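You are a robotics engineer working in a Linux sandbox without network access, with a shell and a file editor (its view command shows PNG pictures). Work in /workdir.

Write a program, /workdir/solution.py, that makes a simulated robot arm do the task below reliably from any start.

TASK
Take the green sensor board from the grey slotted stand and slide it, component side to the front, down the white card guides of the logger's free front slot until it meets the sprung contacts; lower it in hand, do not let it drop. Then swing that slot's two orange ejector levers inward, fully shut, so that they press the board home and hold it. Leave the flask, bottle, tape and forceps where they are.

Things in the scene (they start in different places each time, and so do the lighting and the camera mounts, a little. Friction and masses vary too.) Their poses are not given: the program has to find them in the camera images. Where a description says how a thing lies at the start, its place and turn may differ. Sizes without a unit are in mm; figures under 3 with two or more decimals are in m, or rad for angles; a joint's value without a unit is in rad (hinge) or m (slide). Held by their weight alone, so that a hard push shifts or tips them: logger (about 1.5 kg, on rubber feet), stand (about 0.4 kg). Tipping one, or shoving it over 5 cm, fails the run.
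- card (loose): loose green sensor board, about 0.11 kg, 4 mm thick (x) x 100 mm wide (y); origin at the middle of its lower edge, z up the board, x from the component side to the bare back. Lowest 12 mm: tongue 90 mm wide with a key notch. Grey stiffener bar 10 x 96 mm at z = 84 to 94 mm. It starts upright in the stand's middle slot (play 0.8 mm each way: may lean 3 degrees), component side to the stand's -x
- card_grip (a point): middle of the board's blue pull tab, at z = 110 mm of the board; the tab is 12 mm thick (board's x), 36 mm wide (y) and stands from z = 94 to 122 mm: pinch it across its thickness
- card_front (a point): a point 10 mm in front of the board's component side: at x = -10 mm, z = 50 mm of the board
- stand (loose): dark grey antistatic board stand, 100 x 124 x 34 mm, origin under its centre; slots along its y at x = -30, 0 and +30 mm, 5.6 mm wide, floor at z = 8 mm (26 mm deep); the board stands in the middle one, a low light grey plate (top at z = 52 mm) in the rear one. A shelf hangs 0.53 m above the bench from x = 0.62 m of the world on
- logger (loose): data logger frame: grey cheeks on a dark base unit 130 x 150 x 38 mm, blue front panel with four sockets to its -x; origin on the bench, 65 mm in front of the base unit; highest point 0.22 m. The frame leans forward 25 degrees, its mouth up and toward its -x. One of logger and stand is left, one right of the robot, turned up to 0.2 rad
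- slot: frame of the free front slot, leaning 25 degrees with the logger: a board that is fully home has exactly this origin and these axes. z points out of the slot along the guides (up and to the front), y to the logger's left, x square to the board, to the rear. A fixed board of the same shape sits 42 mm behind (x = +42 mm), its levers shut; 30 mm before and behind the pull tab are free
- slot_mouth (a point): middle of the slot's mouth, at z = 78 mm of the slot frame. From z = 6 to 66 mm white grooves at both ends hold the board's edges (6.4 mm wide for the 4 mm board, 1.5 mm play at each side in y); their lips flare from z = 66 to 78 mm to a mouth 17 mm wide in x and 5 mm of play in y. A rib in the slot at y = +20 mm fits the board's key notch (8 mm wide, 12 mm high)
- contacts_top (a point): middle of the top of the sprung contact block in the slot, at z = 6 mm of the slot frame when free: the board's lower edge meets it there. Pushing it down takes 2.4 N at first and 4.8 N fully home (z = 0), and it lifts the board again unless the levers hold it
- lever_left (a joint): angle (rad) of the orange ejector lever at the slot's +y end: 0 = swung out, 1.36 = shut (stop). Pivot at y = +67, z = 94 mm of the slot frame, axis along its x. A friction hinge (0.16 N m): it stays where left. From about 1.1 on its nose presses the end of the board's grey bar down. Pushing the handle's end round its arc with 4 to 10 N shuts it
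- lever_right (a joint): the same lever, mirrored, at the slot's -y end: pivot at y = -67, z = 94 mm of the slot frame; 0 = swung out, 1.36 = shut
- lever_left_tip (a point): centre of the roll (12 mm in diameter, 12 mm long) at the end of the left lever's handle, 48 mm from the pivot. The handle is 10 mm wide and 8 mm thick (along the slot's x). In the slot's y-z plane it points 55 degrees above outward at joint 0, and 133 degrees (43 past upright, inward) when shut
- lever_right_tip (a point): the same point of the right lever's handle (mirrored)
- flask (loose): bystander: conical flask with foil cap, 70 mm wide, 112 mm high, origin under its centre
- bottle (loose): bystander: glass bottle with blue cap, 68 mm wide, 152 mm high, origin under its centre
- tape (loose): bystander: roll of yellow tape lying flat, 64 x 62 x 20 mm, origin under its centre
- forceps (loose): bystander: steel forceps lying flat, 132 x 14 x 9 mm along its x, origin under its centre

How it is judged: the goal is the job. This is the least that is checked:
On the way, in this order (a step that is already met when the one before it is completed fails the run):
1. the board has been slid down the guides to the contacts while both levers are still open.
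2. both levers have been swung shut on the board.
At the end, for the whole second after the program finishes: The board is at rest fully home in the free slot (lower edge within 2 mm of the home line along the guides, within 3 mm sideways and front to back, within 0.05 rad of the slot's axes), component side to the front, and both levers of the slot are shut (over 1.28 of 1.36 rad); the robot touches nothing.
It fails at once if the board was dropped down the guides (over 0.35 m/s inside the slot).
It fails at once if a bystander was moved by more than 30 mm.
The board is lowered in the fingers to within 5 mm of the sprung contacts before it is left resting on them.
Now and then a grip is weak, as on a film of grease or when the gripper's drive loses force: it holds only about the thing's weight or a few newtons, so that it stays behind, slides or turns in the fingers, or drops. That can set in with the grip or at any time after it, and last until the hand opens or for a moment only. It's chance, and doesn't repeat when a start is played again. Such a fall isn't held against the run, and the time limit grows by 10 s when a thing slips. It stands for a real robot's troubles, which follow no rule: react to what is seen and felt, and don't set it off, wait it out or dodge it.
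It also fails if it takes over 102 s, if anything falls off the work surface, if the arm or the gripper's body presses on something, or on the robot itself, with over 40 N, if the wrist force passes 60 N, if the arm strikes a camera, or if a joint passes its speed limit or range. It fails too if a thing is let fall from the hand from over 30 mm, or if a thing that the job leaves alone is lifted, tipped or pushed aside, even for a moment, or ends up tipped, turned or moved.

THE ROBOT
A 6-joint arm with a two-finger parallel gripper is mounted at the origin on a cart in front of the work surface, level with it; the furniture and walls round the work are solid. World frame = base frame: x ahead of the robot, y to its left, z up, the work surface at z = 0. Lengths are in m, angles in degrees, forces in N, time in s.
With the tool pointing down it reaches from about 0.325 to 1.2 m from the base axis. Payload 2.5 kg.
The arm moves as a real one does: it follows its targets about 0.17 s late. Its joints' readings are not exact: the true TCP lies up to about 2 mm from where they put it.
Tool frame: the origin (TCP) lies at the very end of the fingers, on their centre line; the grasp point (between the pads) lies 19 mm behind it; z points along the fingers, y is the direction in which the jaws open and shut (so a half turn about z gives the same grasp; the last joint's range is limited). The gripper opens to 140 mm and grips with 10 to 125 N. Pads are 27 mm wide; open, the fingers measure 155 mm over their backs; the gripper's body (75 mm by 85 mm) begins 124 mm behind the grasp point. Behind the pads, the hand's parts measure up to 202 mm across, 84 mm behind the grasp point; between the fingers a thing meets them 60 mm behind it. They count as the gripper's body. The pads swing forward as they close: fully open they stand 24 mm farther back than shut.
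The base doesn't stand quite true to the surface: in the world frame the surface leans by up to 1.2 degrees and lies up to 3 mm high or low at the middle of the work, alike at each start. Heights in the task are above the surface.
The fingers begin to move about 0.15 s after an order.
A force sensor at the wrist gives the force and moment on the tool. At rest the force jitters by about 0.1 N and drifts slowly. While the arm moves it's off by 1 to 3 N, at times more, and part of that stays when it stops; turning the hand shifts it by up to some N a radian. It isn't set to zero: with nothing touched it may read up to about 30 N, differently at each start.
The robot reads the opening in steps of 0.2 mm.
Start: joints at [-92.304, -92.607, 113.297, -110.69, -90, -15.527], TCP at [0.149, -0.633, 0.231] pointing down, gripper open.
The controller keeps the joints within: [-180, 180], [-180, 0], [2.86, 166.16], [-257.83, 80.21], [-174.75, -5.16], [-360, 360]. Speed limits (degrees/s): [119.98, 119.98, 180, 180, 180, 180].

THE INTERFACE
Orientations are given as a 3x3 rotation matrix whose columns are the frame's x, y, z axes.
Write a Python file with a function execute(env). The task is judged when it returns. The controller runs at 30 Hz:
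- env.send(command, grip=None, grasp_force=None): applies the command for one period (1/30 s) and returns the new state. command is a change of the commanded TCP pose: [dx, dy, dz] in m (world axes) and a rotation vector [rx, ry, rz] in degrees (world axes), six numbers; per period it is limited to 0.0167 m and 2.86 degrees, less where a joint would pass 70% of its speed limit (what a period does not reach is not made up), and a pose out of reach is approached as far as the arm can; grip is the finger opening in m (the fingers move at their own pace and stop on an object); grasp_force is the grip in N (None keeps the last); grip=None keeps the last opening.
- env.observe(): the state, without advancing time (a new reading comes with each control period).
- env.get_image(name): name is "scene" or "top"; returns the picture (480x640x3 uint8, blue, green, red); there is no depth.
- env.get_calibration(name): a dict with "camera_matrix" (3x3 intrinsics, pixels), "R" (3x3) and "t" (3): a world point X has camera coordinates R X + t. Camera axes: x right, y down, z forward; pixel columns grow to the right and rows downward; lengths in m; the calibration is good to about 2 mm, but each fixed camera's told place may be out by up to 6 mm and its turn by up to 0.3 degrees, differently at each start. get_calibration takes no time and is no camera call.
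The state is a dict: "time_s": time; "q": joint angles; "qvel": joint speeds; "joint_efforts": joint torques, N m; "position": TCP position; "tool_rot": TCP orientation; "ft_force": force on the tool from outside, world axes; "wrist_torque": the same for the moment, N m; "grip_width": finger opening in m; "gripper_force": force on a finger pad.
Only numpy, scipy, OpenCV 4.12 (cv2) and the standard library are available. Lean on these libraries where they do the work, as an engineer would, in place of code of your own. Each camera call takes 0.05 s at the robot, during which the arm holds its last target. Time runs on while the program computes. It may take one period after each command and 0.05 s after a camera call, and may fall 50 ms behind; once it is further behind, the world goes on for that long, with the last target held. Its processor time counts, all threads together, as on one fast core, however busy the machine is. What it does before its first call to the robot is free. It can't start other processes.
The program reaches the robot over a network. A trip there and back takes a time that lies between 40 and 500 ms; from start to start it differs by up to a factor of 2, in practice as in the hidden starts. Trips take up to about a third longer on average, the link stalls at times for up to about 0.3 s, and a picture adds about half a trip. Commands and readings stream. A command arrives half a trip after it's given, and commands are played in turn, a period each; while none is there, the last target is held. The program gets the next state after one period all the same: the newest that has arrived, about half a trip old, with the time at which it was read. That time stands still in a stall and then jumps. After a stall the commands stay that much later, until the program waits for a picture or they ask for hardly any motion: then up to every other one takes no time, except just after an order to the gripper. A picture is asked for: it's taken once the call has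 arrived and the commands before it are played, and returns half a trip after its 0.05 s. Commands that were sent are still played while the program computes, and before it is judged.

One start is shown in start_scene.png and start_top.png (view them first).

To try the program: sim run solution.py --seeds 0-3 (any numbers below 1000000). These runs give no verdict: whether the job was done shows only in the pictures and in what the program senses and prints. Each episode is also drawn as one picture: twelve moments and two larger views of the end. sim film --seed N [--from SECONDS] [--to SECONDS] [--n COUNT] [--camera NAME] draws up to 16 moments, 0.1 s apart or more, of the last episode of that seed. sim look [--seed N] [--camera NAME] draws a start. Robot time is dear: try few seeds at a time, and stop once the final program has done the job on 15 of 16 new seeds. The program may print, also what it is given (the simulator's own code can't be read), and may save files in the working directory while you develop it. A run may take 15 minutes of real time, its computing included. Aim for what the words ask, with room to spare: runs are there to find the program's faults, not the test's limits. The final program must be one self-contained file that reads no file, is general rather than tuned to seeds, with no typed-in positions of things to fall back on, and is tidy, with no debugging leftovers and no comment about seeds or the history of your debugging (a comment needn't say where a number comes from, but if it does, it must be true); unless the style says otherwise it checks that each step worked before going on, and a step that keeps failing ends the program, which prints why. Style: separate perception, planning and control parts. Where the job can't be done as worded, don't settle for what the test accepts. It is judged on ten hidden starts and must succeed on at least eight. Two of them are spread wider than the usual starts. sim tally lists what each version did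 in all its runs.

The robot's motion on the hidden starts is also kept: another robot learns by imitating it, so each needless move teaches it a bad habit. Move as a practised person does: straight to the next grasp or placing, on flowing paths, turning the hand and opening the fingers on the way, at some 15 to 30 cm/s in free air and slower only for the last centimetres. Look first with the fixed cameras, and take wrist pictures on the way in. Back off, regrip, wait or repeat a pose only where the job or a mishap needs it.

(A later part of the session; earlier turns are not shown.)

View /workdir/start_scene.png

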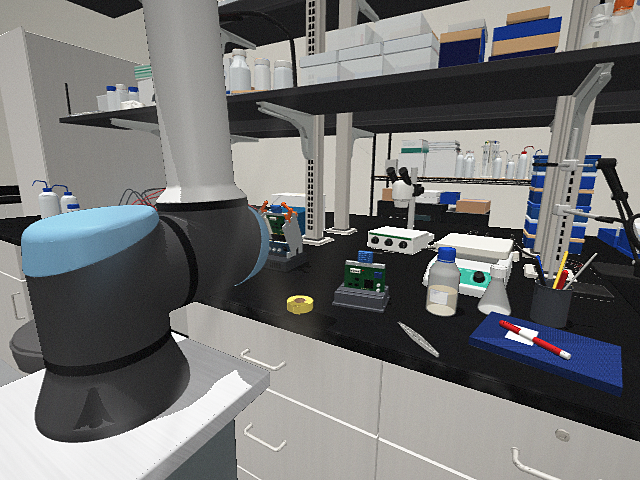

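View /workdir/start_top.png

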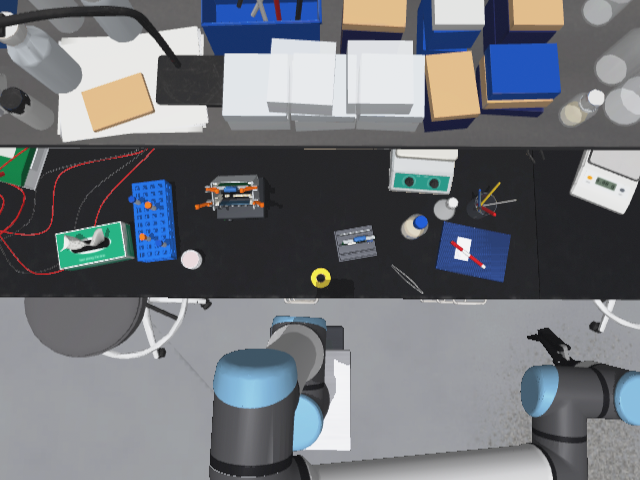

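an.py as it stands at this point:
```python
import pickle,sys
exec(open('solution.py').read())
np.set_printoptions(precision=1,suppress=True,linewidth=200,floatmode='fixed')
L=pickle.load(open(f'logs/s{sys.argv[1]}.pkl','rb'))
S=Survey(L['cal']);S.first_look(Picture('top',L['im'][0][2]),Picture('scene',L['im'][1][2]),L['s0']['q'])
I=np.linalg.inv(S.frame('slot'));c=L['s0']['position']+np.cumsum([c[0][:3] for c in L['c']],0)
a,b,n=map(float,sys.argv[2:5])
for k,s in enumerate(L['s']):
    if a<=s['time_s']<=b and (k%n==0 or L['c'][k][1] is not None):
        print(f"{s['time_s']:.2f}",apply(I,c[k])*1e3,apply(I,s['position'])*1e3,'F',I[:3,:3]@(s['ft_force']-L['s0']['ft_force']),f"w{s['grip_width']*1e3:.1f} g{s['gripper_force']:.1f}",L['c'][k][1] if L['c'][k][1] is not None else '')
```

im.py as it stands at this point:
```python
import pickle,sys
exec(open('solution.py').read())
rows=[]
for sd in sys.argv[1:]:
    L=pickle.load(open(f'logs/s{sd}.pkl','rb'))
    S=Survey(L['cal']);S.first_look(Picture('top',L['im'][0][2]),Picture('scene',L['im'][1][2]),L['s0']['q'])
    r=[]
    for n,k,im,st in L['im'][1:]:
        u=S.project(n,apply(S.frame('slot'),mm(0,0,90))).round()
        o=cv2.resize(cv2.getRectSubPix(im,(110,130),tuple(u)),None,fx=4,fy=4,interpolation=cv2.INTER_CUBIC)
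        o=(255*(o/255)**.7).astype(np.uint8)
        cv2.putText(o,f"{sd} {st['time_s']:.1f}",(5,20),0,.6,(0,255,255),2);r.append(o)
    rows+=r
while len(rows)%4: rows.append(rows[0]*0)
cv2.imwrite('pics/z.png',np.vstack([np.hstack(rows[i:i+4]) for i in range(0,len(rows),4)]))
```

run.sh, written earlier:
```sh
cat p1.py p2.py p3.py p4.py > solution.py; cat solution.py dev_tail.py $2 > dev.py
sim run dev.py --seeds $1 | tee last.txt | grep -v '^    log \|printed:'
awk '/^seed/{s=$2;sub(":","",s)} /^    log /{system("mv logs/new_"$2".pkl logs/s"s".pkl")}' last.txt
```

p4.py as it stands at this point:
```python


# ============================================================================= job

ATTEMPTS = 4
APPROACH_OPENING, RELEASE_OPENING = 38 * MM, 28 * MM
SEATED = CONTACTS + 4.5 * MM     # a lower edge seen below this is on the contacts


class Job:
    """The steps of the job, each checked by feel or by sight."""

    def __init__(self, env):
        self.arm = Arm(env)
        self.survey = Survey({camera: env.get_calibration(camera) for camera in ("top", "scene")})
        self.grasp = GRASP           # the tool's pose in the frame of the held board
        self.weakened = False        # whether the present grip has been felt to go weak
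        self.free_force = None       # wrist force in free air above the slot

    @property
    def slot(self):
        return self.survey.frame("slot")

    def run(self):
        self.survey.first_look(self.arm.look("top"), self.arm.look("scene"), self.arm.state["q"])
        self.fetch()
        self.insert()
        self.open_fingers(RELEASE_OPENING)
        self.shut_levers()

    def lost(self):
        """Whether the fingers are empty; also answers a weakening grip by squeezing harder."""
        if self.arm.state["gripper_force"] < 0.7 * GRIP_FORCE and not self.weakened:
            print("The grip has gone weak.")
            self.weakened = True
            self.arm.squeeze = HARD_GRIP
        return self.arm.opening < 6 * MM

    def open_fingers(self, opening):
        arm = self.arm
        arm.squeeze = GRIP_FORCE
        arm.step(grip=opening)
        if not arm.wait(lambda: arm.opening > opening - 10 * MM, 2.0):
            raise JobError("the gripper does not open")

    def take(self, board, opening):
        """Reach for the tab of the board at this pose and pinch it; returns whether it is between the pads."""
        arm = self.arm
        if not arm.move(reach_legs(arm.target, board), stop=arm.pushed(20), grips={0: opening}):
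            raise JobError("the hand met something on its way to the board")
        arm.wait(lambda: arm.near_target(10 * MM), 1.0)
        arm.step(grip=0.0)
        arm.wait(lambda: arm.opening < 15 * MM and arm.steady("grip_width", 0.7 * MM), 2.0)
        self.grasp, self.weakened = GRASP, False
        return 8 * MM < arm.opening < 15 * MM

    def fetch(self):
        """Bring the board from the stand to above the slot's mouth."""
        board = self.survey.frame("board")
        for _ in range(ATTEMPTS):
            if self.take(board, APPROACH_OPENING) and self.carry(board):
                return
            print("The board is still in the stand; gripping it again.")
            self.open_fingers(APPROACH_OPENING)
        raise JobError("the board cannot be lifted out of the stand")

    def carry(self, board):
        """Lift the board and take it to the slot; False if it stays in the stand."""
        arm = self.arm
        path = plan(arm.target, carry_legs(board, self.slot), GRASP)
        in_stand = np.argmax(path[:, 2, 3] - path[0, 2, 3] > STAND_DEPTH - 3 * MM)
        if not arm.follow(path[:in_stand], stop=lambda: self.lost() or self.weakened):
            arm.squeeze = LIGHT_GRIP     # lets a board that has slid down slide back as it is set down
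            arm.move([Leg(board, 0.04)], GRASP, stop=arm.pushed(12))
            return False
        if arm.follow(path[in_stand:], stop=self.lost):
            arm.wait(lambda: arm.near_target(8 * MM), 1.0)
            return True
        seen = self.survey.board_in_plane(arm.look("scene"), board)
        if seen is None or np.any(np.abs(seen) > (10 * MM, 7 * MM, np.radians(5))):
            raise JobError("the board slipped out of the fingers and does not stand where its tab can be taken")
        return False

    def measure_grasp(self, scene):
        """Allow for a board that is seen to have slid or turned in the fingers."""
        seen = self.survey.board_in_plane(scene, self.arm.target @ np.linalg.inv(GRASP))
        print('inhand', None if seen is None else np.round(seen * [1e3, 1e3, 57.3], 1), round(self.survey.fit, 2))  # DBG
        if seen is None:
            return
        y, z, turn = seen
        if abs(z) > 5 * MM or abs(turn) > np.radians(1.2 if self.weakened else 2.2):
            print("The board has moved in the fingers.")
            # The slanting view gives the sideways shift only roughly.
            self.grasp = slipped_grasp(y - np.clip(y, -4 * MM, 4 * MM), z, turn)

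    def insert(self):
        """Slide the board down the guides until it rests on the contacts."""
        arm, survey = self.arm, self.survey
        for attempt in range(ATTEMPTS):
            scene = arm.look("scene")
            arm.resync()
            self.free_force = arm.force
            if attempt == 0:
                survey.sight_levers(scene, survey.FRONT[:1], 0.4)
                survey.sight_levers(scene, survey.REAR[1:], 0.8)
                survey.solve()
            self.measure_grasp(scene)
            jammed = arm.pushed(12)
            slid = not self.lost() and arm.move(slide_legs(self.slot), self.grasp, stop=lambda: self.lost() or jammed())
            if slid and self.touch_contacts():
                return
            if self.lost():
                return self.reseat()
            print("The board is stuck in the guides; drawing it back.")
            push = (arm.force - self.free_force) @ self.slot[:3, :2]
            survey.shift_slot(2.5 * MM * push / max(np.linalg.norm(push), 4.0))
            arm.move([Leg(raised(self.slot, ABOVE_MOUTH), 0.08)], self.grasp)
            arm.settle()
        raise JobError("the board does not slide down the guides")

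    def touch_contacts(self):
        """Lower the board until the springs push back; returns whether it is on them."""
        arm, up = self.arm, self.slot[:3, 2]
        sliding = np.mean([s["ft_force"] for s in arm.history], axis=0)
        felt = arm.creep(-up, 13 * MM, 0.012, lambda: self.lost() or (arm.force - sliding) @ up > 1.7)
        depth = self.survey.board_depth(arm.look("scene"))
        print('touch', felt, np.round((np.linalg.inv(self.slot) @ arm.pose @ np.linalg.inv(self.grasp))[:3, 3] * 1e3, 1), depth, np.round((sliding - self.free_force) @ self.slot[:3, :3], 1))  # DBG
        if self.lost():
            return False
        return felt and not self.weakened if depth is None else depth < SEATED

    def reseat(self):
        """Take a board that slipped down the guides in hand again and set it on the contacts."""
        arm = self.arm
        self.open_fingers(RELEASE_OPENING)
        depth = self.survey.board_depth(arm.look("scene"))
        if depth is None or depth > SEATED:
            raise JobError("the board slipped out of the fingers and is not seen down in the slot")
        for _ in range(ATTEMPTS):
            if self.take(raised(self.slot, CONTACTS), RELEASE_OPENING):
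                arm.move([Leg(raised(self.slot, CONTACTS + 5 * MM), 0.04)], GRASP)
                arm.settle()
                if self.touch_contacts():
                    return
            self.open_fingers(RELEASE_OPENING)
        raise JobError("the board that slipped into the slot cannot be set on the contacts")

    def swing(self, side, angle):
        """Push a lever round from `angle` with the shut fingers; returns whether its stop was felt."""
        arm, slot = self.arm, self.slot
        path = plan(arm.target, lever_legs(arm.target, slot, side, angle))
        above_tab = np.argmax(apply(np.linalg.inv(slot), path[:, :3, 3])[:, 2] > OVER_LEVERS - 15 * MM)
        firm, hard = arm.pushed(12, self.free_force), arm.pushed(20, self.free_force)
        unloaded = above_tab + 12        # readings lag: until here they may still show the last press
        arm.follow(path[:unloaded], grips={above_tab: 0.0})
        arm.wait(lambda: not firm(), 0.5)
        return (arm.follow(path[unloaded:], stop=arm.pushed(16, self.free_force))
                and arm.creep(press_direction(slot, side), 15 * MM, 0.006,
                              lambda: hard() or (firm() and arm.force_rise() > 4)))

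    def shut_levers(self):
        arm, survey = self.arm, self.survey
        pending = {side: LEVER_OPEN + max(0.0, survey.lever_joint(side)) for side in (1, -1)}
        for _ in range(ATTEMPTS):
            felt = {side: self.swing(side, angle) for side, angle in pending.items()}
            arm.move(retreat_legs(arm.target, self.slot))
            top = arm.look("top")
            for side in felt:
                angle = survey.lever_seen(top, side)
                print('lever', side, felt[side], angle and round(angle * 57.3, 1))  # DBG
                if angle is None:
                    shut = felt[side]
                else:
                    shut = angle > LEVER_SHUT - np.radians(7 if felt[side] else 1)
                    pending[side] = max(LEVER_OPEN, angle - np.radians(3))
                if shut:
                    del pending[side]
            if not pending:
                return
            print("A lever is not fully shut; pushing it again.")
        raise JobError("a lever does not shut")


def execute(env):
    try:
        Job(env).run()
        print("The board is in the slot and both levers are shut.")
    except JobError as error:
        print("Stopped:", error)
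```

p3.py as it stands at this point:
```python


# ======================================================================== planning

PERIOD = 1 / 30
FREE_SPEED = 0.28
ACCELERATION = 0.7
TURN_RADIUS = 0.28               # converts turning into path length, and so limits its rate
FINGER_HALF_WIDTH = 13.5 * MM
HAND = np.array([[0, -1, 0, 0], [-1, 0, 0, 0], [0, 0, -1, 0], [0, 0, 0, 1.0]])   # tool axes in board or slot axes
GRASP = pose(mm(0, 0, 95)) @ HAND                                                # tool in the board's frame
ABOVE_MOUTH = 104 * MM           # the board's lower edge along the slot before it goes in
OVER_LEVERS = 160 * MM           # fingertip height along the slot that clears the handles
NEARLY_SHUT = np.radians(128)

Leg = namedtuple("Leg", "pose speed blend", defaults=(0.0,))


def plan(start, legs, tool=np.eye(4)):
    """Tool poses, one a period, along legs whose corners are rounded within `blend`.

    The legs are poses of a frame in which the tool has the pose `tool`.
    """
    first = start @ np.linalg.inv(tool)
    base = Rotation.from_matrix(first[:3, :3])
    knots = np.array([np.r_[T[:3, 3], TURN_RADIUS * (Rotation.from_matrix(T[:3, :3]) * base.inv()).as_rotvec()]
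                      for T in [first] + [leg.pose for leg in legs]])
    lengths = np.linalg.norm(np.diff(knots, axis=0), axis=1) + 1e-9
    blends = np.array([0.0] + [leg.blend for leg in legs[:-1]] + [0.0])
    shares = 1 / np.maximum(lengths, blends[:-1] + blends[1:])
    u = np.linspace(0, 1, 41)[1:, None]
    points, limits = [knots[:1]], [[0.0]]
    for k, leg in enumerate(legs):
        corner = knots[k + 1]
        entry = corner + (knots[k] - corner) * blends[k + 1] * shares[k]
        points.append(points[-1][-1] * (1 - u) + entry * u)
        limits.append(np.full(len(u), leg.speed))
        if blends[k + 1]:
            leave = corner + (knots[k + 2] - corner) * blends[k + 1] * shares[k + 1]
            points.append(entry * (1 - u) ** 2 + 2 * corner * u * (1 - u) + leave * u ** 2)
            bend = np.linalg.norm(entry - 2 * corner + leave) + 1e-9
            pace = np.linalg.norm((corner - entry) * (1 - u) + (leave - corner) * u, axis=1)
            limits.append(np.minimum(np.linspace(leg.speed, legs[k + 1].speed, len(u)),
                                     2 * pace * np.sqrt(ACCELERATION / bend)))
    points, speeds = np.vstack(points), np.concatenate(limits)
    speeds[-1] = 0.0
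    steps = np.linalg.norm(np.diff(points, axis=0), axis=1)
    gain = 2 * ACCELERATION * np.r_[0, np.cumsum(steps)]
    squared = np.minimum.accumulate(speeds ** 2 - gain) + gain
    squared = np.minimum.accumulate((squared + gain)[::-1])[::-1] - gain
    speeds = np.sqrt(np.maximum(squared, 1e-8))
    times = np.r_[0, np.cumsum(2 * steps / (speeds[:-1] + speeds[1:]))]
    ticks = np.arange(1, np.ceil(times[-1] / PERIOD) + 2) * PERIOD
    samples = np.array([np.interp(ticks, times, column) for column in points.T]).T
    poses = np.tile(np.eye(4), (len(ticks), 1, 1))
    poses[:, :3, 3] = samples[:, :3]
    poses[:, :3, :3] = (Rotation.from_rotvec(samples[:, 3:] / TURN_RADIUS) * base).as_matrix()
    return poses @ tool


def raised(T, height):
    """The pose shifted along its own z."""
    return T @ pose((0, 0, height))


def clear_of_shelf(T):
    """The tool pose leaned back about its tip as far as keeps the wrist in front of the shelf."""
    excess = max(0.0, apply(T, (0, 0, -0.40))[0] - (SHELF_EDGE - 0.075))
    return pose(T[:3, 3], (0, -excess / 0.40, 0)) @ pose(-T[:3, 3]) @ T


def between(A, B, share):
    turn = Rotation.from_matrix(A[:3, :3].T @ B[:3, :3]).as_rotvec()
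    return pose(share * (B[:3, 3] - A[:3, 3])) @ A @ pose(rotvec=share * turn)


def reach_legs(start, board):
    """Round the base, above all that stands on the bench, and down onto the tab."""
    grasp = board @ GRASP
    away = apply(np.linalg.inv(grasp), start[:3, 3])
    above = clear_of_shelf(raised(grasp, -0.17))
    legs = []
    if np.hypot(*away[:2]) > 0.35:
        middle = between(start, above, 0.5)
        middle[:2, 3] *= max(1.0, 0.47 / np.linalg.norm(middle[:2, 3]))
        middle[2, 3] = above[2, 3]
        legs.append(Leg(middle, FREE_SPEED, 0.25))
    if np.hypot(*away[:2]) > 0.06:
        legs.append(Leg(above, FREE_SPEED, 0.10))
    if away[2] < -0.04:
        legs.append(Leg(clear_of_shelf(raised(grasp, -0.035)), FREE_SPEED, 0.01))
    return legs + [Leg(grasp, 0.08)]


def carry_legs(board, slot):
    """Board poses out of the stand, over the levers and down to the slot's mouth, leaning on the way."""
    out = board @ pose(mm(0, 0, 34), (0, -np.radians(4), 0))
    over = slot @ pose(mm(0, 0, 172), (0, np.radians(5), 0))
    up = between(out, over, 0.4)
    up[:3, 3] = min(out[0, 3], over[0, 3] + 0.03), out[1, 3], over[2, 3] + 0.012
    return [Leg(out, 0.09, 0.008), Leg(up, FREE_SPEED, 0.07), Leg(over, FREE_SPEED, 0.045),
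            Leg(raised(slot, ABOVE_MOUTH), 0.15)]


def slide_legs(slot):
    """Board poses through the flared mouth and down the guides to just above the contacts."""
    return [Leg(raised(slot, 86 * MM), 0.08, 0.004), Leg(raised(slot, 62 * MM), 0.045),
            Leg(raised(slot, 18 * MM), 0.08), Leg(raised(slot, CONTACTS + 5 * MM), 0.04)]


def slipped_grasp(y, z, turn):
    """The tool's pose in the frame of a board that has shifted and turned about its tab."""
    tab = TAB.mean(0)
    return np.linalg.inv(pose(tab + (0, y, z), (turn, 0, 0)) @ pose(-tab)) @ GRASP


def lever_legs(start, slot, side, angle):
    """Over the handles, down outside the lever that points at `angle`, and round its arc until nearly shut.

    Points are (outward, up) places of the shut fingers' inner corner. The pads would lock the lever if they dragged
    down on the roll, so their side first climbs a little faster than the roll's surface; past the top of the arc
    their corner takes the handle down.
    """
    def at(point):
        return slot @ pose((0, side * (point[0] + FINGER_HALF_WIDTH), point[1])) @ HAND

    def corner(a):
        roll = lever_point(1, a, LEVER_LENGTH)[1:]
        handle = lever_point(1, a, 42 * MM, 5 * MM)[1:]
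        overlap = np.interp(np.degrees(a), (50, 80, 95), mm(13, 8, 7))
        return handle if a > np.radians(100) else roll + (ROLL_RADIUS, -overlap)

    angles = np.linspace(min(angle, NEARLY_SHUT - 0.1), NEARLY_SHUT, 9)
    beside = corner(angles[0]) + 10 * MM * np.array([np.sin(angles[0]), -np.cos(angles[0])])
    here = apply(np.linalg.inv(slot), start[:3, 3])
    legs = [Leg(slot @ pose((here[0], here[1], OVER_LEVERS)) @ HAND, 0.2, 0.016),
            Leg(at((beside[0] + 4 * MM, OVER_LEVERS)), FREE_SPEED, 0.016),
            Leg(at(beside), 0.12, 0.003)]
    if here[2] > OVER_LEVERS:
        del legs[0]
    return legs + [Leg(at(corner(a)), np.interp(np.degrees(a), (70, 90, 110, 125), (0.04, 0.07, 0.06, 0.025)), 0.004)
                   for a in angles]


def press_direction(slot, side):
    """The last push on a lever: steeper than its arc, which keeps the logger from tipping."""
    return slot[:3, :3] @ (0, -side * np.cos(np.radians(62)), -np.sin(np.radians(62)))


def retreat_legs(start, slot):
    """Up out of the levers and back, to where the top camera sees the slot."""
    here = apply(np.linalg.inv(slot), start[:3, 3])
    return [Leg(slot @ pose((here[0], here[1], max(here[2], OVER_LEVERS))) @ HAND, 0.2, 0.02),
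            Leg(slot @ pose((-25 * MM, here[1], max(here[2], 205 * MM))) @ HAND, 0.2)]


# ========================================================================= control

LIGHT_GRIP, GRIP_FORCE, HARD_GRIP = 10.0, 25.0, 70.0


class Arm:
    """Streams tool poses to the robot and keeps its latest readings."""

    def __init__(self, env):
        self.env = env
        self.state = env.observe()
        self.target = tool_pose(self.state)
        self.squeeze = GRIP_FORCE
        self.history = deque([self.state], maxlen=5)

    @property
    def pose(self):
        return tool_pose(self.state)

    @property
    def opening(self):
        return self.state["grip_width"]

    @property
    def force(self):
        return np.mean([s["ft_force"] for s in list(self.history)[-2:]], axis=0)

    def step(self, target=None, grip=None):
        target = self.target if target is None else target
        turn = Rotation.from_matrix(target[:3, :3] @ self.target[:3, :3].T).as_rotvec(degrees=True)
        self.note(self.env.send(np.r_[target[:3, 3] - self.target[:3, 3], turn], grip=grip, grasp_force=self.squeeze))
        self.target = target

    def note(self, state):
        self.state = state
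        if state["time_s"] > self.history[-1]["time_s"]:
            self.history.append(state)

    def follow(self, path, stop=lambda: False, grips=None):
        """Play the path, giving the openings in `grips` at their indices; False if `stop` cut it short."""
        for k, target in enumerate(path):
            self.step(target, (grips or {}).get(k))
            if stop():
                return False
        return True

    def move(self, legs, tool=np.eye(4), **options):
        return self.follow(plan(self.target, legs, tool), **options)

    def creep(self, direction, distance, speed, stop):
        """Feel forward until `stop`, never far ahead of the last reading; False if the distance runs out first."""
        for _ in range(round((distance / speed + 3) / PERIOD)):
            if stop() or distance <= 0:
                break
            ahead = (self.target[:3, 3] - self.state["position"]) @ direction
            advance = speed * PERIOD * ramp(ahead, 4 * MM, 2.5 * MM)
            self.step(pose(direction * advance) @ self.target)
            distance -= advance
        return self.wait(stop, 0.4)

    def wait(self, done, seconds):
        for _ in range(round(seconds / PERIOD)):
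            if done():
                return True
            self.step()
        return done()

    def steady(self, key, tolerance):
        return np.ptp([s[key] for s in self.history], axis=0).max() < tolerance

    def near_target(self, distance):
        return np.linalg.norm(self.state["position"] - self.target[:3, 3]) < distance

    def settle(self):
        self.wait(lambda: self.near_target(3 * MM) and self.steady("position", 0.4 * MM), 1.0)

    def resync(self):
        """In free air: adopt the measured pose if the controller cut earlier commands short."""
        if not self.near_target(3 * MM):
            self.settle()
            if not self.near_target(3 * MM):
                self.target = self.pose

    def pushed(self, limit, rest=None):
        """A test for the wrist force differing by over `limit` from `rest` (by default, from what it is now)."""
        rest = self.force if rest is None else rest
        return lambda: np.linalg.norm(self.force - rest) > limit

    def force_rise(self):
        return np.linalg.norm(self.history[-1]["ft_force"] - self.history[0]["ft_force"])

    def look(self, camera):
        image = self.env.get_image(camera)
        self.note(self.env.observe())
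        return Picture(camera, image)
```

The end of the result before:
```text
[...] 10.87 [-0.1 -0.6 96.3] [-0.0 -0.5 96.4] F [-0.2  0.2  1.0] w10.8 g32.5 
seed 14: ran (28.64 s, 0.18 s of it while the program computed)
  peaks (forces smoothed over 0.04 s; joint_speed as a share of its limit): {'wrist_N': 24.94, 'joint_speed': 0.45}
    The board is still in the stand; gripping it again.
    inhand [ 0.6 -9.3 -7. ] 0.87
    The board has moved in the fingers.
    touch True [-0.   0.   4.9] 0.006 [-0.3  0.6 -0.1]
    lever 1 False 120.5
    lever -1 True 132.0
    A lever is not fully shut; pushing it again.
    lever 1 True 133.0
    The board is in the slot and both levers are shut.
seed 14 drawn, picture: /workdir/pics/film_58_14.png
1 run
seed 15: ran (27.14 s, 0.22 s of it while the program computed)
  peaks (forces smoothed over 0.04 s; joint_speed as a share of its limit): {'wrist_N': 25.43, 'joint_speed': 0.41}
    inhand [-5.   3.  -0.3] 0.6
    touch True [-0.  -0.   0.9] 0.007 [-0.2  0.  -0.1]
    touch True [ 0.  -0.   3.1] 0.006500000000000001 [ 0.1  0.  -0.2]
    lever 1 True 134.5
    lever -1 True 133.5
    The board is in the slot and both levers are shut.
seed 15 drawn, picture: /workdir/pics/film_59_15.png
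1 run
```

```bash
cd /workdir; python3 an.py 15 7.5 15 3; python3 im.py 14 15
```

View /workdir/pics/z.png

```text
7.53 [ -0.0   0.0 199.0] [  4.0  -1.8 226.0] F [-0.3  0.7 -1.0] w11.0 g26.8 
7.62 [ -0.0   0.0 199.0] [  1.8  -0.5 213.0] F [-0.8 -1.0 -1.7] w11.0 g26.8 
7.72 [ -0.0   0.4 199.0] [  0.4  -0.2 204.4] F [-0.6 -0.6 -2.2] w11.0 g26.8 
7.83 [ -0.0   5.8 199.0] [ -0.2  -0.1 200.5] F [-0.4 -0.3 -1.4] w11.0 g26.8 
7.92 [ -0.0   8.0 199.0] [ -0.2   0.1 199.4] F [-0.0 -0.5 -1.0] w11.0 g26.8 
8.03 [ -0.0   8.0 199.0] [ -0.2   1.8 199.0] F [-0.4 -0.1 -0.8] w11.0 g26.8 
8.12 [ -0.0   8.0 199.0] [ -0.2   5.2 198.9] F [-0.9  0.6 -0.8] w11.0 g26.8 
8.22 [ -0.0   8.0 199.0] [ -0.2   7.0 198.9] F [-0.2  0.2 -0.8] w11.0 g26.8 
8.32 [ -0.0   8.0 199.0] [ -0.2   7.7 198.9] F [-0.4  0.0 -0.9] w11.0 g26.8 
8.43 [ -0.0   8.0 199.0] [ -0.2   7.9 198.9] F [-0.3 -0.1 -1.0] w11.0 g26.8 
8.88 [ -0.1   6.9 195.8] [ -0.2   8.0 198.8] F [-0.2 -0.2 -1.0] w11.0 g26.8 
8.97 [ -0.3   4.3 188.4] [ -0.2   8.0 198.8] F [-0.3 -0.1 -0.8] w11.0 g26.8 
9.07 [ -0.5   1.7 181.0] [ -0.1   7.7 198.1] F [-0.1  0.1 -0.5] w11.0 g26.8 
9.17 [ -0.5   0.7 175.0] [ -0.1   6.6 194.7] F [-0.1 -0.0 -0.9] w11.0 g26.8 
9.28 [ -0.5   0.7 170.5] [ -0.3   4.3 188.1] F [-0.3 -0.0 -0.7] w11.0 g26.8 
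9.38 [ -0.5   0.6 166.0] [ -0.5   2.2 181.4] F [-0.8  0.0 -1.1] w11.0 g26.8 
9.47 [ -0.5   0.6 161.5] [ -0.7   1.2 175.6] F [-0.4 -0.2 -1.3] w11.0 g26.8 
9.57 [ -0.5   0.5 157.0] [ -0.7   0.8 170.7] F [-0.7 -0.7 -1.1] w11.0 g26.8 
9.68 [ -0.5   0.5 152.0] [ -0.7   0.7 166.1] F [-0.9 -0.0 -1.2] w11.0 g26.8 
9.78 [ -0.5   0.4 144.0] [ -0.7   0.6 161.6] F [-0.3 -0.8 -1.4] w11.0 g26.8 
9.88 [ -0.5   0.4 136.0] [ -0.7   0.5 157.0] F [-0.1 -0.0 -0.7] w11.0 g26.8 
9.97 [ -0.5   0.3 128.0] [ -0.6   0.5 151.1] F [ 0.1  0.7 -0.7] w11.0 g26.8 
10.07 [ -0.5   0.2 120.0] [ -0.6   0.5 143.9] F [ 0.6 -0.0 -0.8] w11.0 g26.8 
10.18 [ -0.5   0.2 112.2] [ -0.6   0.4 136.1] F [-0.4 -1.0 -1.3] w11.0 g26.8 
10.28 [ -0.5   0.1 107.6] [ -0.6   0.3 128.2] F [-0.5 -0.6 -0.6] w11.0 g26.8 
10.38 [ -0.4   0.1 103.7] [ -0.6   0.2 120.3] F [-0.3  0.3 -0.9] w11.0 g26.8 
10.47 [ -0.4   0.1 103.2] [ -0.7   0.1 113.3] F [-0.1 -0.1 -0.9] w11.0 g26.8 
10.57 [ -0.4   0.1 103.2] [ -0.7   0.1 108.2] F [-0.1  0.1 -0.8] w11.0 g26.8 
10.68 [ -0.4   0.1 102.7] [ -0.8   0.0 104.9] F [-0.4 -0.2 -1.6] w11.0 g26.8 
10.78 [ -0.4   0.1 101.5] [ -0.7   0.0 103.7] F [-0.3 -0.1 -1.1] w11.0 g26.8 
10.88 [ -0.4   0.0 100.4] [ -0.6   0.0 103.2] F [-0.3 -0.1 -1.0] w11.0 g26.8 
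10.97 [-0.4  0.0 99.5] [ -0.6   0.0 102.5] F [-0.8 -0.0 -0.9] w11.0 g26.8 
11.07 [-0.4  0.0 98.6] [ -0.6   0.0 101.4] F [-0.6  0.1 -0.9] w11.0 g26.8 
11.18 [-0.4  0.0 97.7] [ -0.6   0.0 100.4] F [-0.2 -0.1 -0.8] w11.0 g26.8 
11.28 [-0.4  0.0 96.7] [-0.6 -0.0 99.4] F [-0.0  0.2 -0.9] w11.0 g26.8 
11.37 [-0.4  0.0 95.7] [-0.6 -0.0 98.6] F [-0.2 -0.5 -1.1] w11.0 g26.8 
11.47 [-0.4  0.0 94.8] [-0.6 -0.0 97.6] F [-0.0 -0.2 -1.1] w11.0 g26.8 
11.57 [-0.4 -0.0 93.8] [-0.6 -0.0 96.6] F [-0.0 -0.1 -0.7] w11.0 g26.8 
11.68 [-0.4 -0.0 92.9] [-0.6 -0.0 95.7] F [-0.5 -0.8  1.2] w11.0 g27.0 
11.99 [-0.4 -0.0 92.5] [-0.5 -0.0 92.9] F [-0.7 -0.9  2.4] w11.0 g27.1 0.028
12.03 [-0.4 -0.0 92.5] [-0.4 -0.0 92.8] F [-0.7 -0.7  2.4] w11.0 g27.2 
12.13 [-0.4 -0.0 92.5] [-0.5 -0.0 92.6] F [-0.6 -0.8  2.4] w11.0 g27.2 
12.23 [-0.4 -0.0 92.5] [-0.4 -0.0 92.6] F [-0.5 -0.8  2.4] w11.0 g27.1 
12.58 [-0.4 -0.0 92.9] [-0.4 -0.0 92.5] F [ 0.3 -0.1  0.3] w27.9 g0.0 0.028
12.68 [-0.4  0.0 97.5] [-0.4 -0.0 92.5] F [ 0.2 -0.1  0.3] w27.9 g0.0 
12.79 [-0.4  0.0 98.2] [-0.4  0.0 92.6] F [ 0.3  0.0 -0.1] w27.9 g0.0 
12.82 [-0.4  0.0 98.2] [-0.5 -0.0 92.7] F [ 0.2  0.1 -0.3] w27.9 g0.0 0.0
12.89 [-0.4  0.0 98.2] [-0.6  0.0 94.1] F [ 0.2 -0.3 -0.5] w27.9 g0.0 
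12.98 [-0.4  0.0 98.2] [-0.4  0.0 96.4] F [ 0.3 -0.2  0.3] w27.9 g0.0 
13.09 [-0.4  0.0 98.2] [-0.3  0.1 97.7] F [ 0.3 -0.2  0.4] w27.0 g0.0 
13.19 [-0.4  0.0 98.2] [-0.4  0.1 98.1] F [-0.0 -0.3  1.3] w10.8 g28.6 
13.29 [-0.4  0.0 98.2] [-0.5  0.1 98.2] F [-0.1 -0.1 -0.1] w10.8 g28.5 
13.39 [-0.4  0.0 99.8] [-0.5  0.0 98.2] F [-0.2 -0.1 -0.2] w10.8 g28.5 
13.49 [ -0.4   0.1 103.1] [-0.5  0.0 98.2] F [ 0.0 -0.1 -0.2] w10.8 g28.5 
13.59 [ -0.4   0.1 103.2] [-0.6  0.0 98.4] F [ 0.0 -0.3 -1.9] w10.8 g28.3 
13.69 [ -0.4   0.1 103.2] [ -0.6   0.0 100.3] F [-0.3 -0.3 -1.4] w10.8 g28.4 
13.79 [ -0.4   0.1 103.2] [ -0.6   0.1 102.1] F [-0.3 -0.3 -0.9] w10.8 g28.4 
13.89 [ -0.4   0.1 103.2] [ -0.5   0.1 102.8] F [-0.3 -0.3 -1.2] w10.8 g28.4 
13.99 [ -0.4   0.1 103.2] [ -0.6   0.1 103.0] F [-0.1 -0.1 -1.3] w10.8 g28.3 
14.09 [ -0.4   0.1 102.0] [ -0.6   0.1 103.1] F [-0.2 -0.1 -1.2] w10.8 g28.3 
14.18 [ -0.4   0.1 100.8] [ -0.6   0.1 103.1] F [-0.1 -0.1 -1.3] w10.8 g28.3 
14.28 [-0.4  0.0 99.8] [ -0.5   0.0 102.8] F [ 0.1 -0.1 -1.0] w10.8 g28.3 
14.39 [-0.4  0.0 99.0] [ -0.5   0.0 101.9] F [ 0.2  0.1 -1.2] w10.8 g28.4 
14.49 [-0.4  0.0 98.0] [ -0.5   0.1 100.8] F [ 0.1 -0.0 -1.0] w10.8 g28.4 
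14.59 [-0.4  0.0 97.0] [-0.6  0.0 99.8] F [-0.0 -0.2 -1.1] w10.8 g28.4 
14.69 [-0.4  0.0 96.1] [-0.6  0.0 98.9] F [ 0.2 -0.0 -0.8] w10.8 g28.4 
14.79 [-0.4  0.0 95.2] [-0.5  0.0 98.0] F [-0.1 -0.4  1.2] w10.8 g28.6
```

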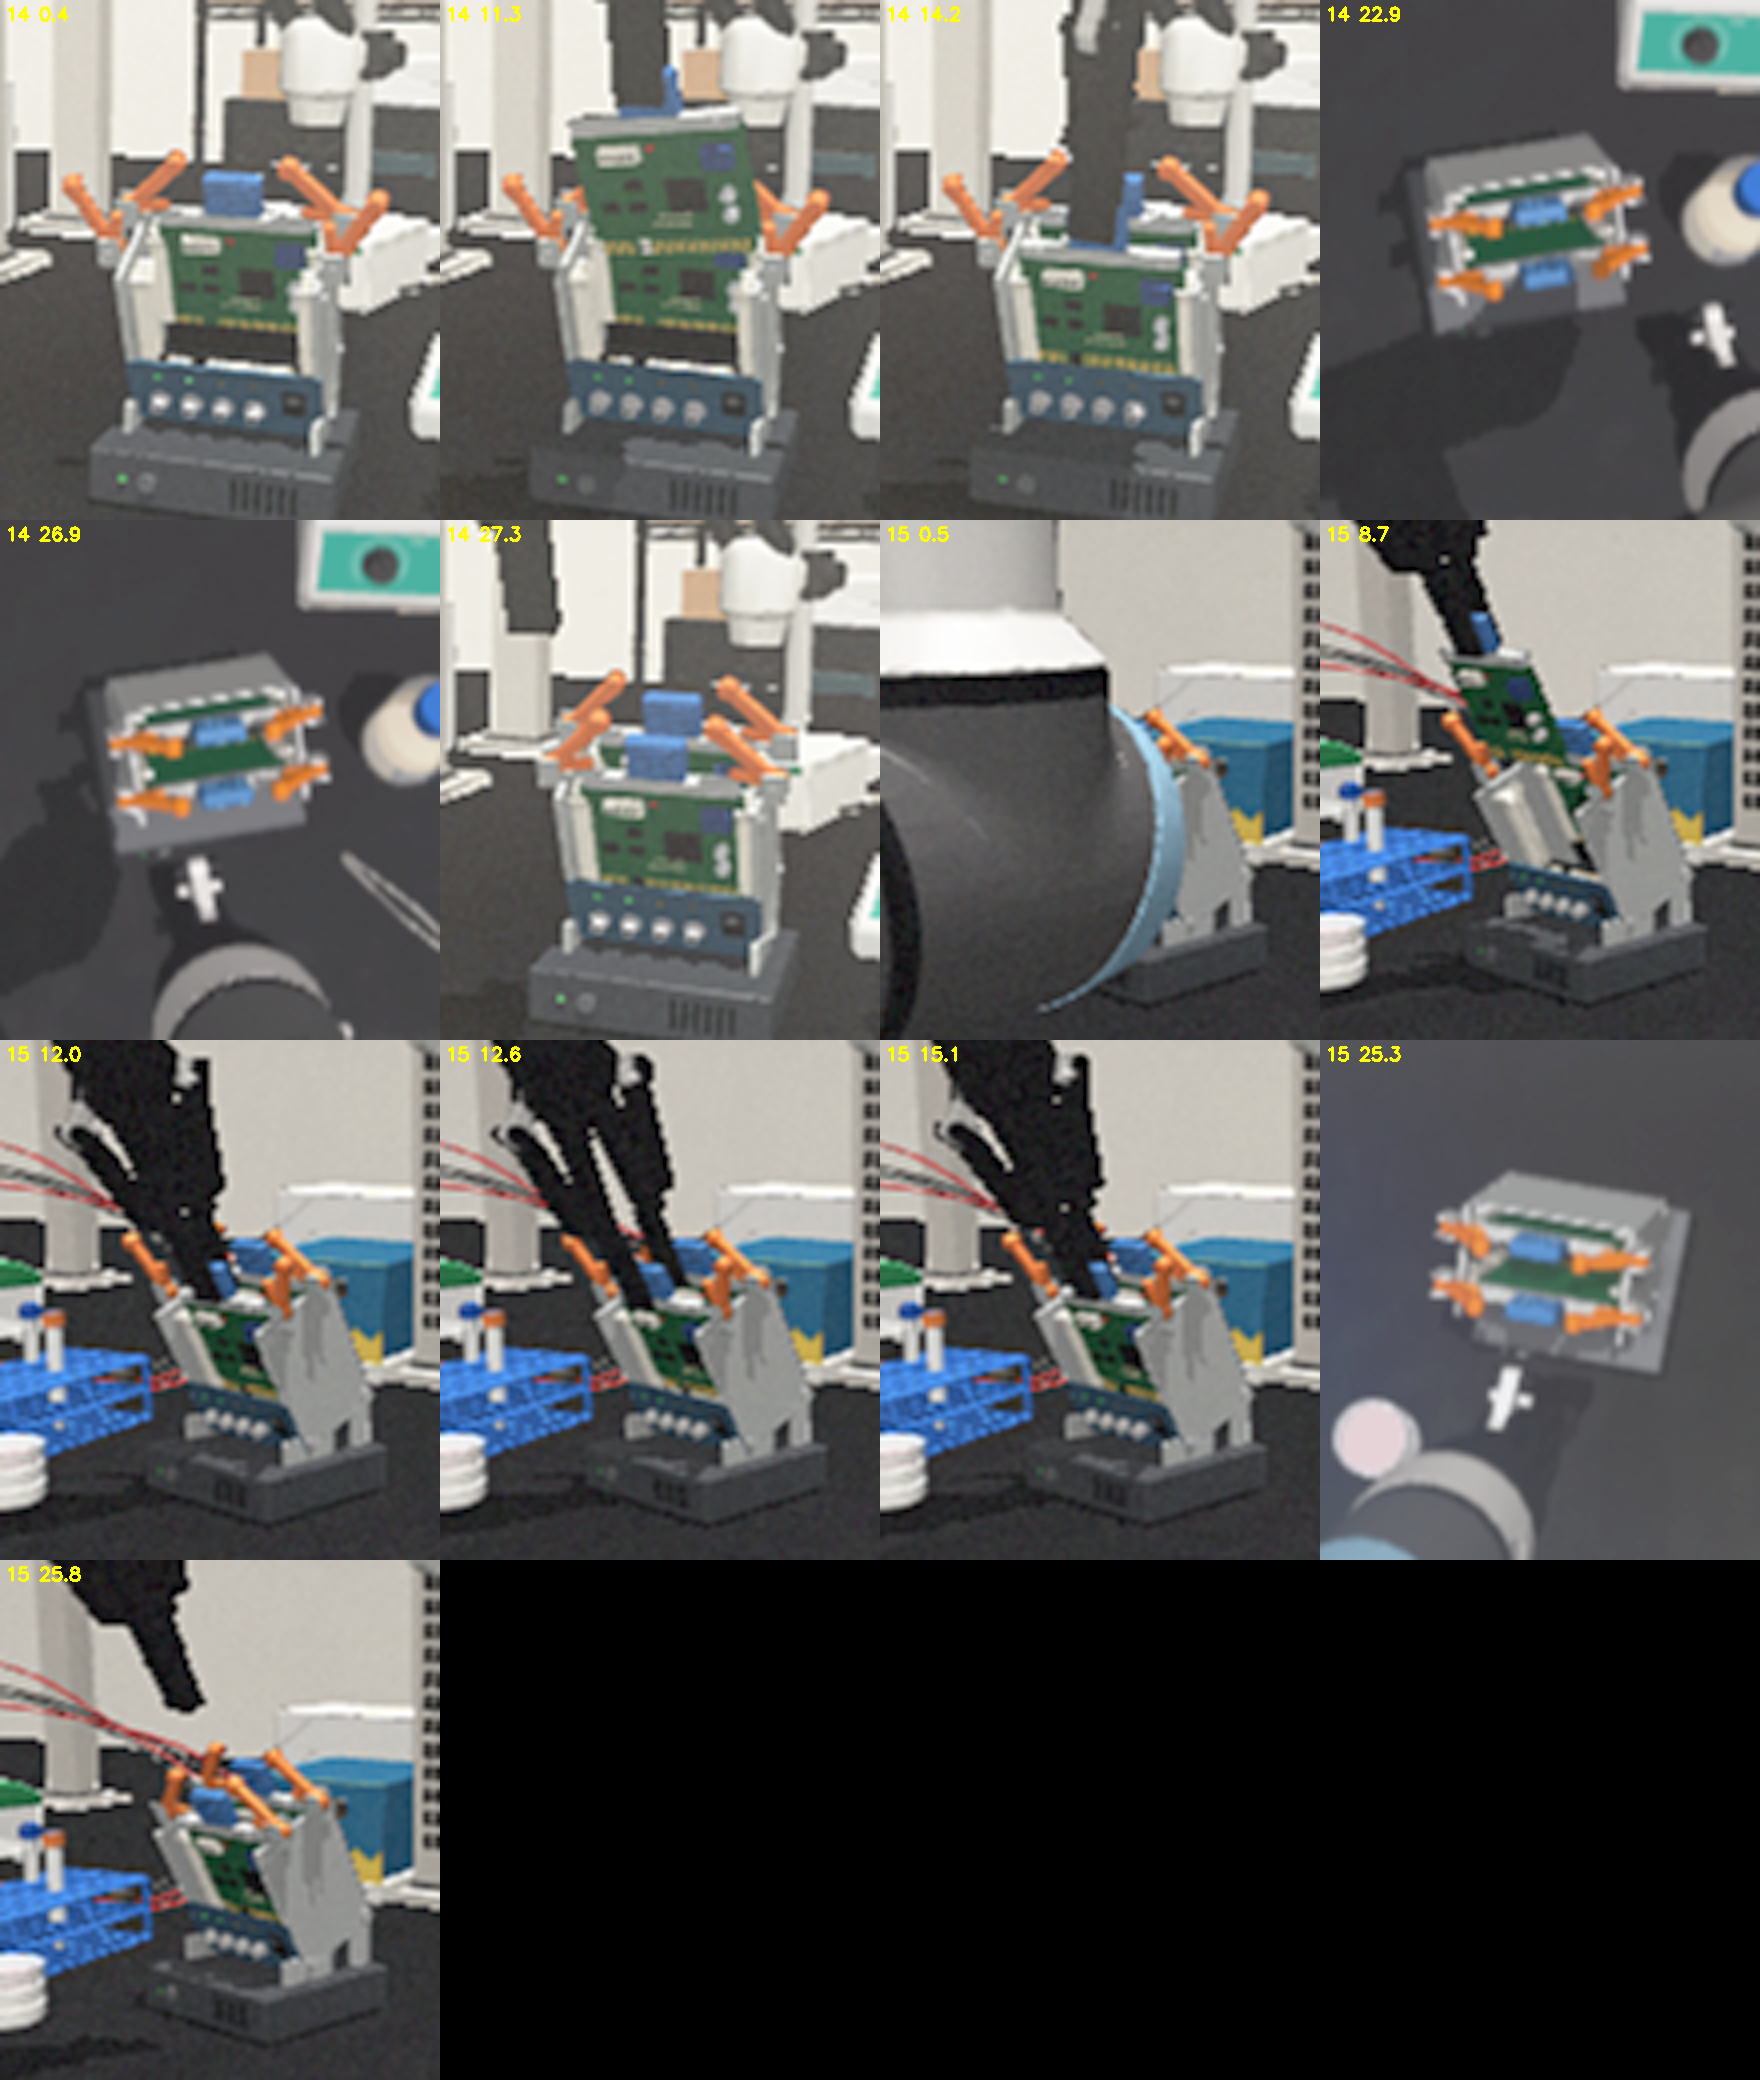

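```bash
cd /workdir; python3 - <<'E'
s=open('p4.py').read()
s=s.replace('''        if abs(z) > 5 * MM or''','''        self.grasp = slipped_grasp(0.0, z, 0.0)
        if abs(z) > 6 * MM or''')
s=s.replace('"""Allow for a board that is seen to have slid or turned in the fingers."""','"""See how deep the board sits in the fingers, and allow for one that has slid or turned."""')
s=s.replace('''            jammed = arm.pushed(12)
            slid = not self.lost() and arm.move(slide_legs(self.slot), self.grasp, stop=lambda: self.lost() or jammed())
            if slid and self.touch_contacts():''','''            if self.slide() and self.touch_contacts():''')
s=s.replace('''    def touch_contacts''','''    def edge_height(self):
        """Where the held board's lower edge is being sent, along the slot."""
        return (np.linalg.inv(self.slot) @ self.arm.target @ np.linalg.inv(self.grasp))[2, 3]

    def slide(self):
        """The quick part of the way down; it ends early when a weak grip may have let the board run ahead."""
        arm = self.arm
        jammed = arm.pushed(8)
        if arm.move(slide_legs(self.slot), self.grasp,
                    stop=lambda: self.lost() or jammed() or (self.weakened and self.edge_height() < 36 * MM)):
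            return True
        if self.lost() or jammed():
            return False
        arm.settle()
        return True

    def touch_contacts''')
s=s.replace('felt = arm.creep(-up, 13 * MM, 0.012, lambda: self.lost() or (arm.force - sliding) @ up > 1.7)','''felt = arm.creep(-up, self.edge_height() + 3 * MM, 0.012,
                         lambda: self.lost() or (arm.force - sliding) @ up > 1.7)''')
open('p4.py','w').write(s)
s=open('p3.py').read()
s=s.replace('10.0, 25.0, 70.0','10.0, 25.0, 40.0').replace('Leg(raised(slot, 62 * MM), 0.045)','Leg(raised(slot, 64 * MM), 0.03)').replace('86 * MM), 0.08','84 * MM), 0.08')
open('p3.py','w').write(s)
E
cat > inj2.py <<'E'

_mg=Job.measure_grasp;_n=[]
def mg(self,sc):
    _mg(self,sc)
    if not _n: self.survey.shift_slot(mm(0,8));_n.append(1)
Job.measure_grasp=mg
E
bash run.sh 16 inj2.py; python3 an.py 16 7.5 15 3
```

```text
seed 16: ran (31.86 s, 0.23 s of it while the program computed)
  peaks (forces smoothed over 0.04 s; joint_speed as a share of its limit): {'wrist_N': 30.2, 'joint_speed': 0.33}
    inhand [-1.4 -4.  -0.6] 0.81
    The board is stuck in the guides; drawing it back.
    inhand [-1.7 -3.7  3. ] 0.79
    The board has moved in the fingers.
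    The board is stuck in the guides; drawing it back.
    inhand [-2.  -3.6  0.7] 0.81
    touch True [ 0.6 -0.8  1.9] 0.0055 [ 1.  -4.8  0.9]
    lever 1 True 128.5
    lever -1 True 138.0
    The board is in the slot and both levers are shut.
seed 16 drawn, picture: /workdir/pics/film_60_16.png
1 run
7.55 [-19.8 112.7 288.0] [-41.8 202.4 303.4] F [-1.9 -0.7 -0.0] w10.8 g26.5 
7.65 [-13.5  87.5 283.3] [-35.4 177.4 299.3] F [-1.8  0.6 -0.7] w10.8 g26.5 
7.75 [ -7.2  62.2 278.5] [-29.1 152.1 294.9] F [-0.2 -1.4 -2.9] w10.8 g26.5 
7.85 [ -1.0  37.0 273.6] [-22.8 126.9 290.2] F [ 0.1 -0.6 -1.0] w10.8 g26.5 
7.95 [  3.6  16.0 264.0] [-16.5 101.6 285.5] F [-1.3 -0.9 -1.9] w10.8 g26.5 
8.05 [  4.9   4.4 248.6] [-10.2  76.4 280.7] F [-0.6 -0.8 -2.5] w10.8 g26.5 
8.15 [  4.0   0.4 232.7] [ -4.0  51.4 275.7] F [-0.8 -0.4  0.2] w10.8 g26.5 
8.25 [  2.4  -0.0 218.3] [  1.3  29.0 267.8] F [-0.4 -2.2 -0.3] w10.8 g26.5 
8.35 [  0.8  -0.0 205.8] [  3.9  13.2 255.4] F [-0.4 -1.9 -0.7] w10.8 g26.5 
8.45 [  0.1  -0.0 199.6] [  4.1   4.7 240.6] F [-1.1 -1.2 -0.9] w10.8 g26.5 
8.56 [  0.0  -0.0 199.0] [  2.9   1.3 224.8] F [-0.9  0.2 -1.2] w10.8 g26.5 
8.65 [  0.0  -0.0 199.0] [  1.5   0.4 212.9] F [-0.5 -0.7 -1.5] w10.8 g26.5 
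9.14 [  0.0   0.2 198.6] [ -0.2   0.0 199.0] F [-0.6 -0.1 -1.0] w10.8 g26.5 
9.24 [  0.0   2.7 193.5] [ -0.1   0.0 199.0] F [-0.6  0.0 -1.0] w10.8 g26.5 
9.35 [  0.0   6.3 186.4] [ -0.1   0.0 198.9] F [-0.6 -0.0 -0.8] w10.8 g26.5 
9.44 [  0.0   7.9 180.8] [ -0.1   0.3 198.3] F [-0.6  0.1 -0.2] w10.8 g26.5 
9.55 [  0.0   8.0 177.6] [  0.0   2.2 194.5] F [-0.2  0.2 -0.1] w10.8 g26.5 
9.64 [  0.0   8.0 174.6] [ -0.0   4.7 189.2] F [-0.2  0.3 -1.3] w10.8 g26.5 
9.74 [  0.0   8.0 171.6] [ -0.1   6.8 183.6] F [-0.8  0.0 -1.2] w10.8 g26.5 
9.84 [  0.0   8.0 168.6] [ -0.2   7.7 179.4] F [-0.2 -0.3 -1.5] w10.8 g26.5 
9.94 [  0.0   8.0 165.6] [ -0.1   7.9 176.1] F [-0.4  0.2 -0.6] w10.8 g26.5 
10.04 [  0.0   8.0 162.4] [  0.0   7.9 173.3] F [-1.5 -1.7  9.8] w10.8 g27.7 
10.14 [  0.0   7.9 162.3] [  1.0   7.3 171.1] F [-1.0 -5.3 19.8] w10.8 g28.7 
10.24 [ -0.1   7.7 169.4] [  1.6   6.9 168.6] F [-2.0 -6.1 19.8] w10.8 g29.0 
10.34 [ -0.1   7.5 177.4] [  1.5   7.0 165.4] F [-0.5 -5.6 16.8] w10.8 g29.1 
10.45 [ -0.2   7.2 185.4] [  1.1   7.1 164.4] F [ 0.4 -4.8 10.9] w10.8 g28.6 
10.54 [ -0.3   7.0 193.4] [  0.4   7.2 167.5] F [-0.3 -5.1  0.3] w10.8 g27.5 
10.64 [ -0.4   6.8 200.9] [ -0.1   7.2 173.8] F [-0.5 -3.8 -2.5] w10.8 g27.2 
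10.75 [ -0.4   6.7 203.1] [ -0.3   7.2 181.8] F [-0.6 -1.0 -1.2] w10.8 g27.3 
10.84 [ -0.4   6.7 203.1] [ -0.4   7.1 189.0] F [-0.5 -0.3 -0.3] w10.8 g27.4 
10.94 [ -0.4   6.7 203.1] [ -0.3   6.9 196.4] F [-0.7  0.6  0.4] w10.8 g27.4 
11.04 [ -0.4   6.7 203.1] [ -0.3   6.7 200.8] F [-1.0 -0.5 -0.8] w10.8 g27.4 
11.14 [ -0.4   6.7 203.1] [ -0.4   6.7 202.3] F [-0.8  0.1 -0.8] w10.8 g27.4 
11.24 [ -0.4   6.7 203.1] [ -0.5   6.7 202.8] F [-0.3  0.1 -0.9] w10.8 g27.4 
11.68 [ -0.4   6.7 202.7] [ -0.5   6.8 203.0] F [-0.5  0.0 -1.1] w10.8 g27.4 
11.78 [ -0.4   6.6 198.3] [ -0.5   6.7 203.0] F [-0.5  0.0 -1.1] w10.8 g27.4 
11.88 [ -0.4   6.5 192.0] [ -0.5   6.7 203.0] F [-0.4 -0.0 -1.1] w10.8 g27.4 
11.97 [ -0.4   6.3 185.7] [ -0.5   6.7 202.6] F [-0.7 -0.2 -0.8] w10.8 g27.4 
12.08 [ -0.4   6.2 180.4] [ -0.4   6.5 199.5] F [-0.5  0.2 -0.5] w10.8 g27.3 
12.18 [ -0.4   6.2 177.2] [ -0.4   6.4 194.8] F [-1.3 -0.1 -0.5] w10.8 g27.3 
12.28 [ -0.4   6.2 174.2] [ -0.5   6.3 188.9] F [-0.4  0.2 -0.3] w10.8 g27.3 
12.38 [ -0.4   6.2 171.2] [ -0.6   6.3 183.4] F [-1.0 -0.0 -0.6] w10.8 g27.3 
12.47 [ -0.4   6.2 168.2] [ -0.6   6.4 179.2] F [-0.6 -0.3 -0.8] w10.8 g27.3 
12.57 [ -0.4   6.2 165.2] [ -0.6   6.4 175.9] F [-0.4 -0.1 -0.8] w10.8 g27.3 
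12.68 [ -0.4   6.2 162.0] [ -0.5   6.3 172.5] F [-0.5 -0.1 -1.3] w10.8 g27.3 
12.78 [ -0.4   6.2 155.0] [ -0.5   6.3 169.8] F [-0.5 -0.6 -1.3] w10.8 g27.3 
12.88 [ -0.4   6.2 147.0] [ -0.6   6.3 166.7] F [-1.2  0.2 -0.7] w10.8 g27.3 
12.98 [ -0.4   6.2 139.0] [ -0.5   6.3 163.1] F [-0.1  0.1  0.0] w10.8 g27.4 
13.07 [ -0.4   6.2 131.0] [ -0.2   6.1 158.1] F [-0.9 -3.2  1.2] w10.8 g27.5 
13.18 [ -0.4   6.2 123.0] [ -0.0   5.6 151.3] F [-1.5 -8.5  7.5] w10.8 g28.3 
13.28 [ -0.4   6.1 126.5] [ -0.1   5.7 142.8] F [-0.3 -4.4 -0.3] w10.8 g27.4 
13.38 [ -0.4   5.9 134.3] [ -0.1   5.7 135.6] F [-0.8 -4.6  0.8] w10.8 g27.4 
13.48 [ -0.4   5.6 142.3] [ -0.3   5.7 128.2] F [ 0.6 -6.0 -0.6] w10.8 g27.4 
13.58 [ -0.5   5.4 150.3] [ -0.4   5.7 127.6] F [ 1.4 -5.0 -2.5] w10.8 g27.2 
13.68 [ -0.5   5.1 158.3] [ -0.4   5.6 131.7] F [ 1.0 -3.1 -1.7] w10.8 g27.2 
13.78 [ -0.5   4.9 166.3] [ -0.4   5.5 138.5] F [ 1.2 -1.6 -1.2] w10.8 g27.3 
13.88 [ -0.5   4.6 174.3] [ -0.4   5.4 146.1] F [ 0.7 -0.4 -1.0] w10.8 g27.3 
13.97 [ -0.6   4.4 182.3] [ -0.4   5.2 154.0] F [-0.1 -0.3 -1.6] w10.8 g27.3 
14.07 [ -0.6   4.1 190.3] [ -0.5   5.0 162.0] F [ 0.0 -0.1 -0.8] w10.8 g27.3 
14.18 [ -0.6   3.9 198.3] [ -0.6   4.7 169.9] F [-0.4  0.6 -1.5] w10.8 g27.3 
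14.28 [ -0.6   3.8 202.4] [ -0.6   4.5 177.9] F [-0.8 -0.3 -1.1] w10.8 g27.3 
14.38 [ -0.6   3.7 202.8] [ -0.6   4.2 185.9] F [-0.5  0.3 -1.0] w10.8 g27.3 
14.48 [ -0.6   3.7 202.8] [ -0.7   4.0 194.3] F [-1.1  0.2 -0.5] w10.8 g27.3 
14.57 [ -0.6   3.7 202.8] [ -0.6   3.8 199.2] F [-0.7 -0.1 -0.4] w10.8 g27.3 
14.68 [ -0.6   3.7 202.8] [ -0.6   3.8 201.7] F [-0.6 -0.0 -0.6] w10.8 g27.3 
14.78 [ -0.6   3.7 202.8] [ -0.7   3.8 202.4] F [-0.6  0.0 -1.1] w10.8 g27.3 
14.88 [ -0.6   3.7 202.8] [ -0.8   3.8 202.6] F [-0.5 -0.0 -0.8] w10.8 g27.3
```

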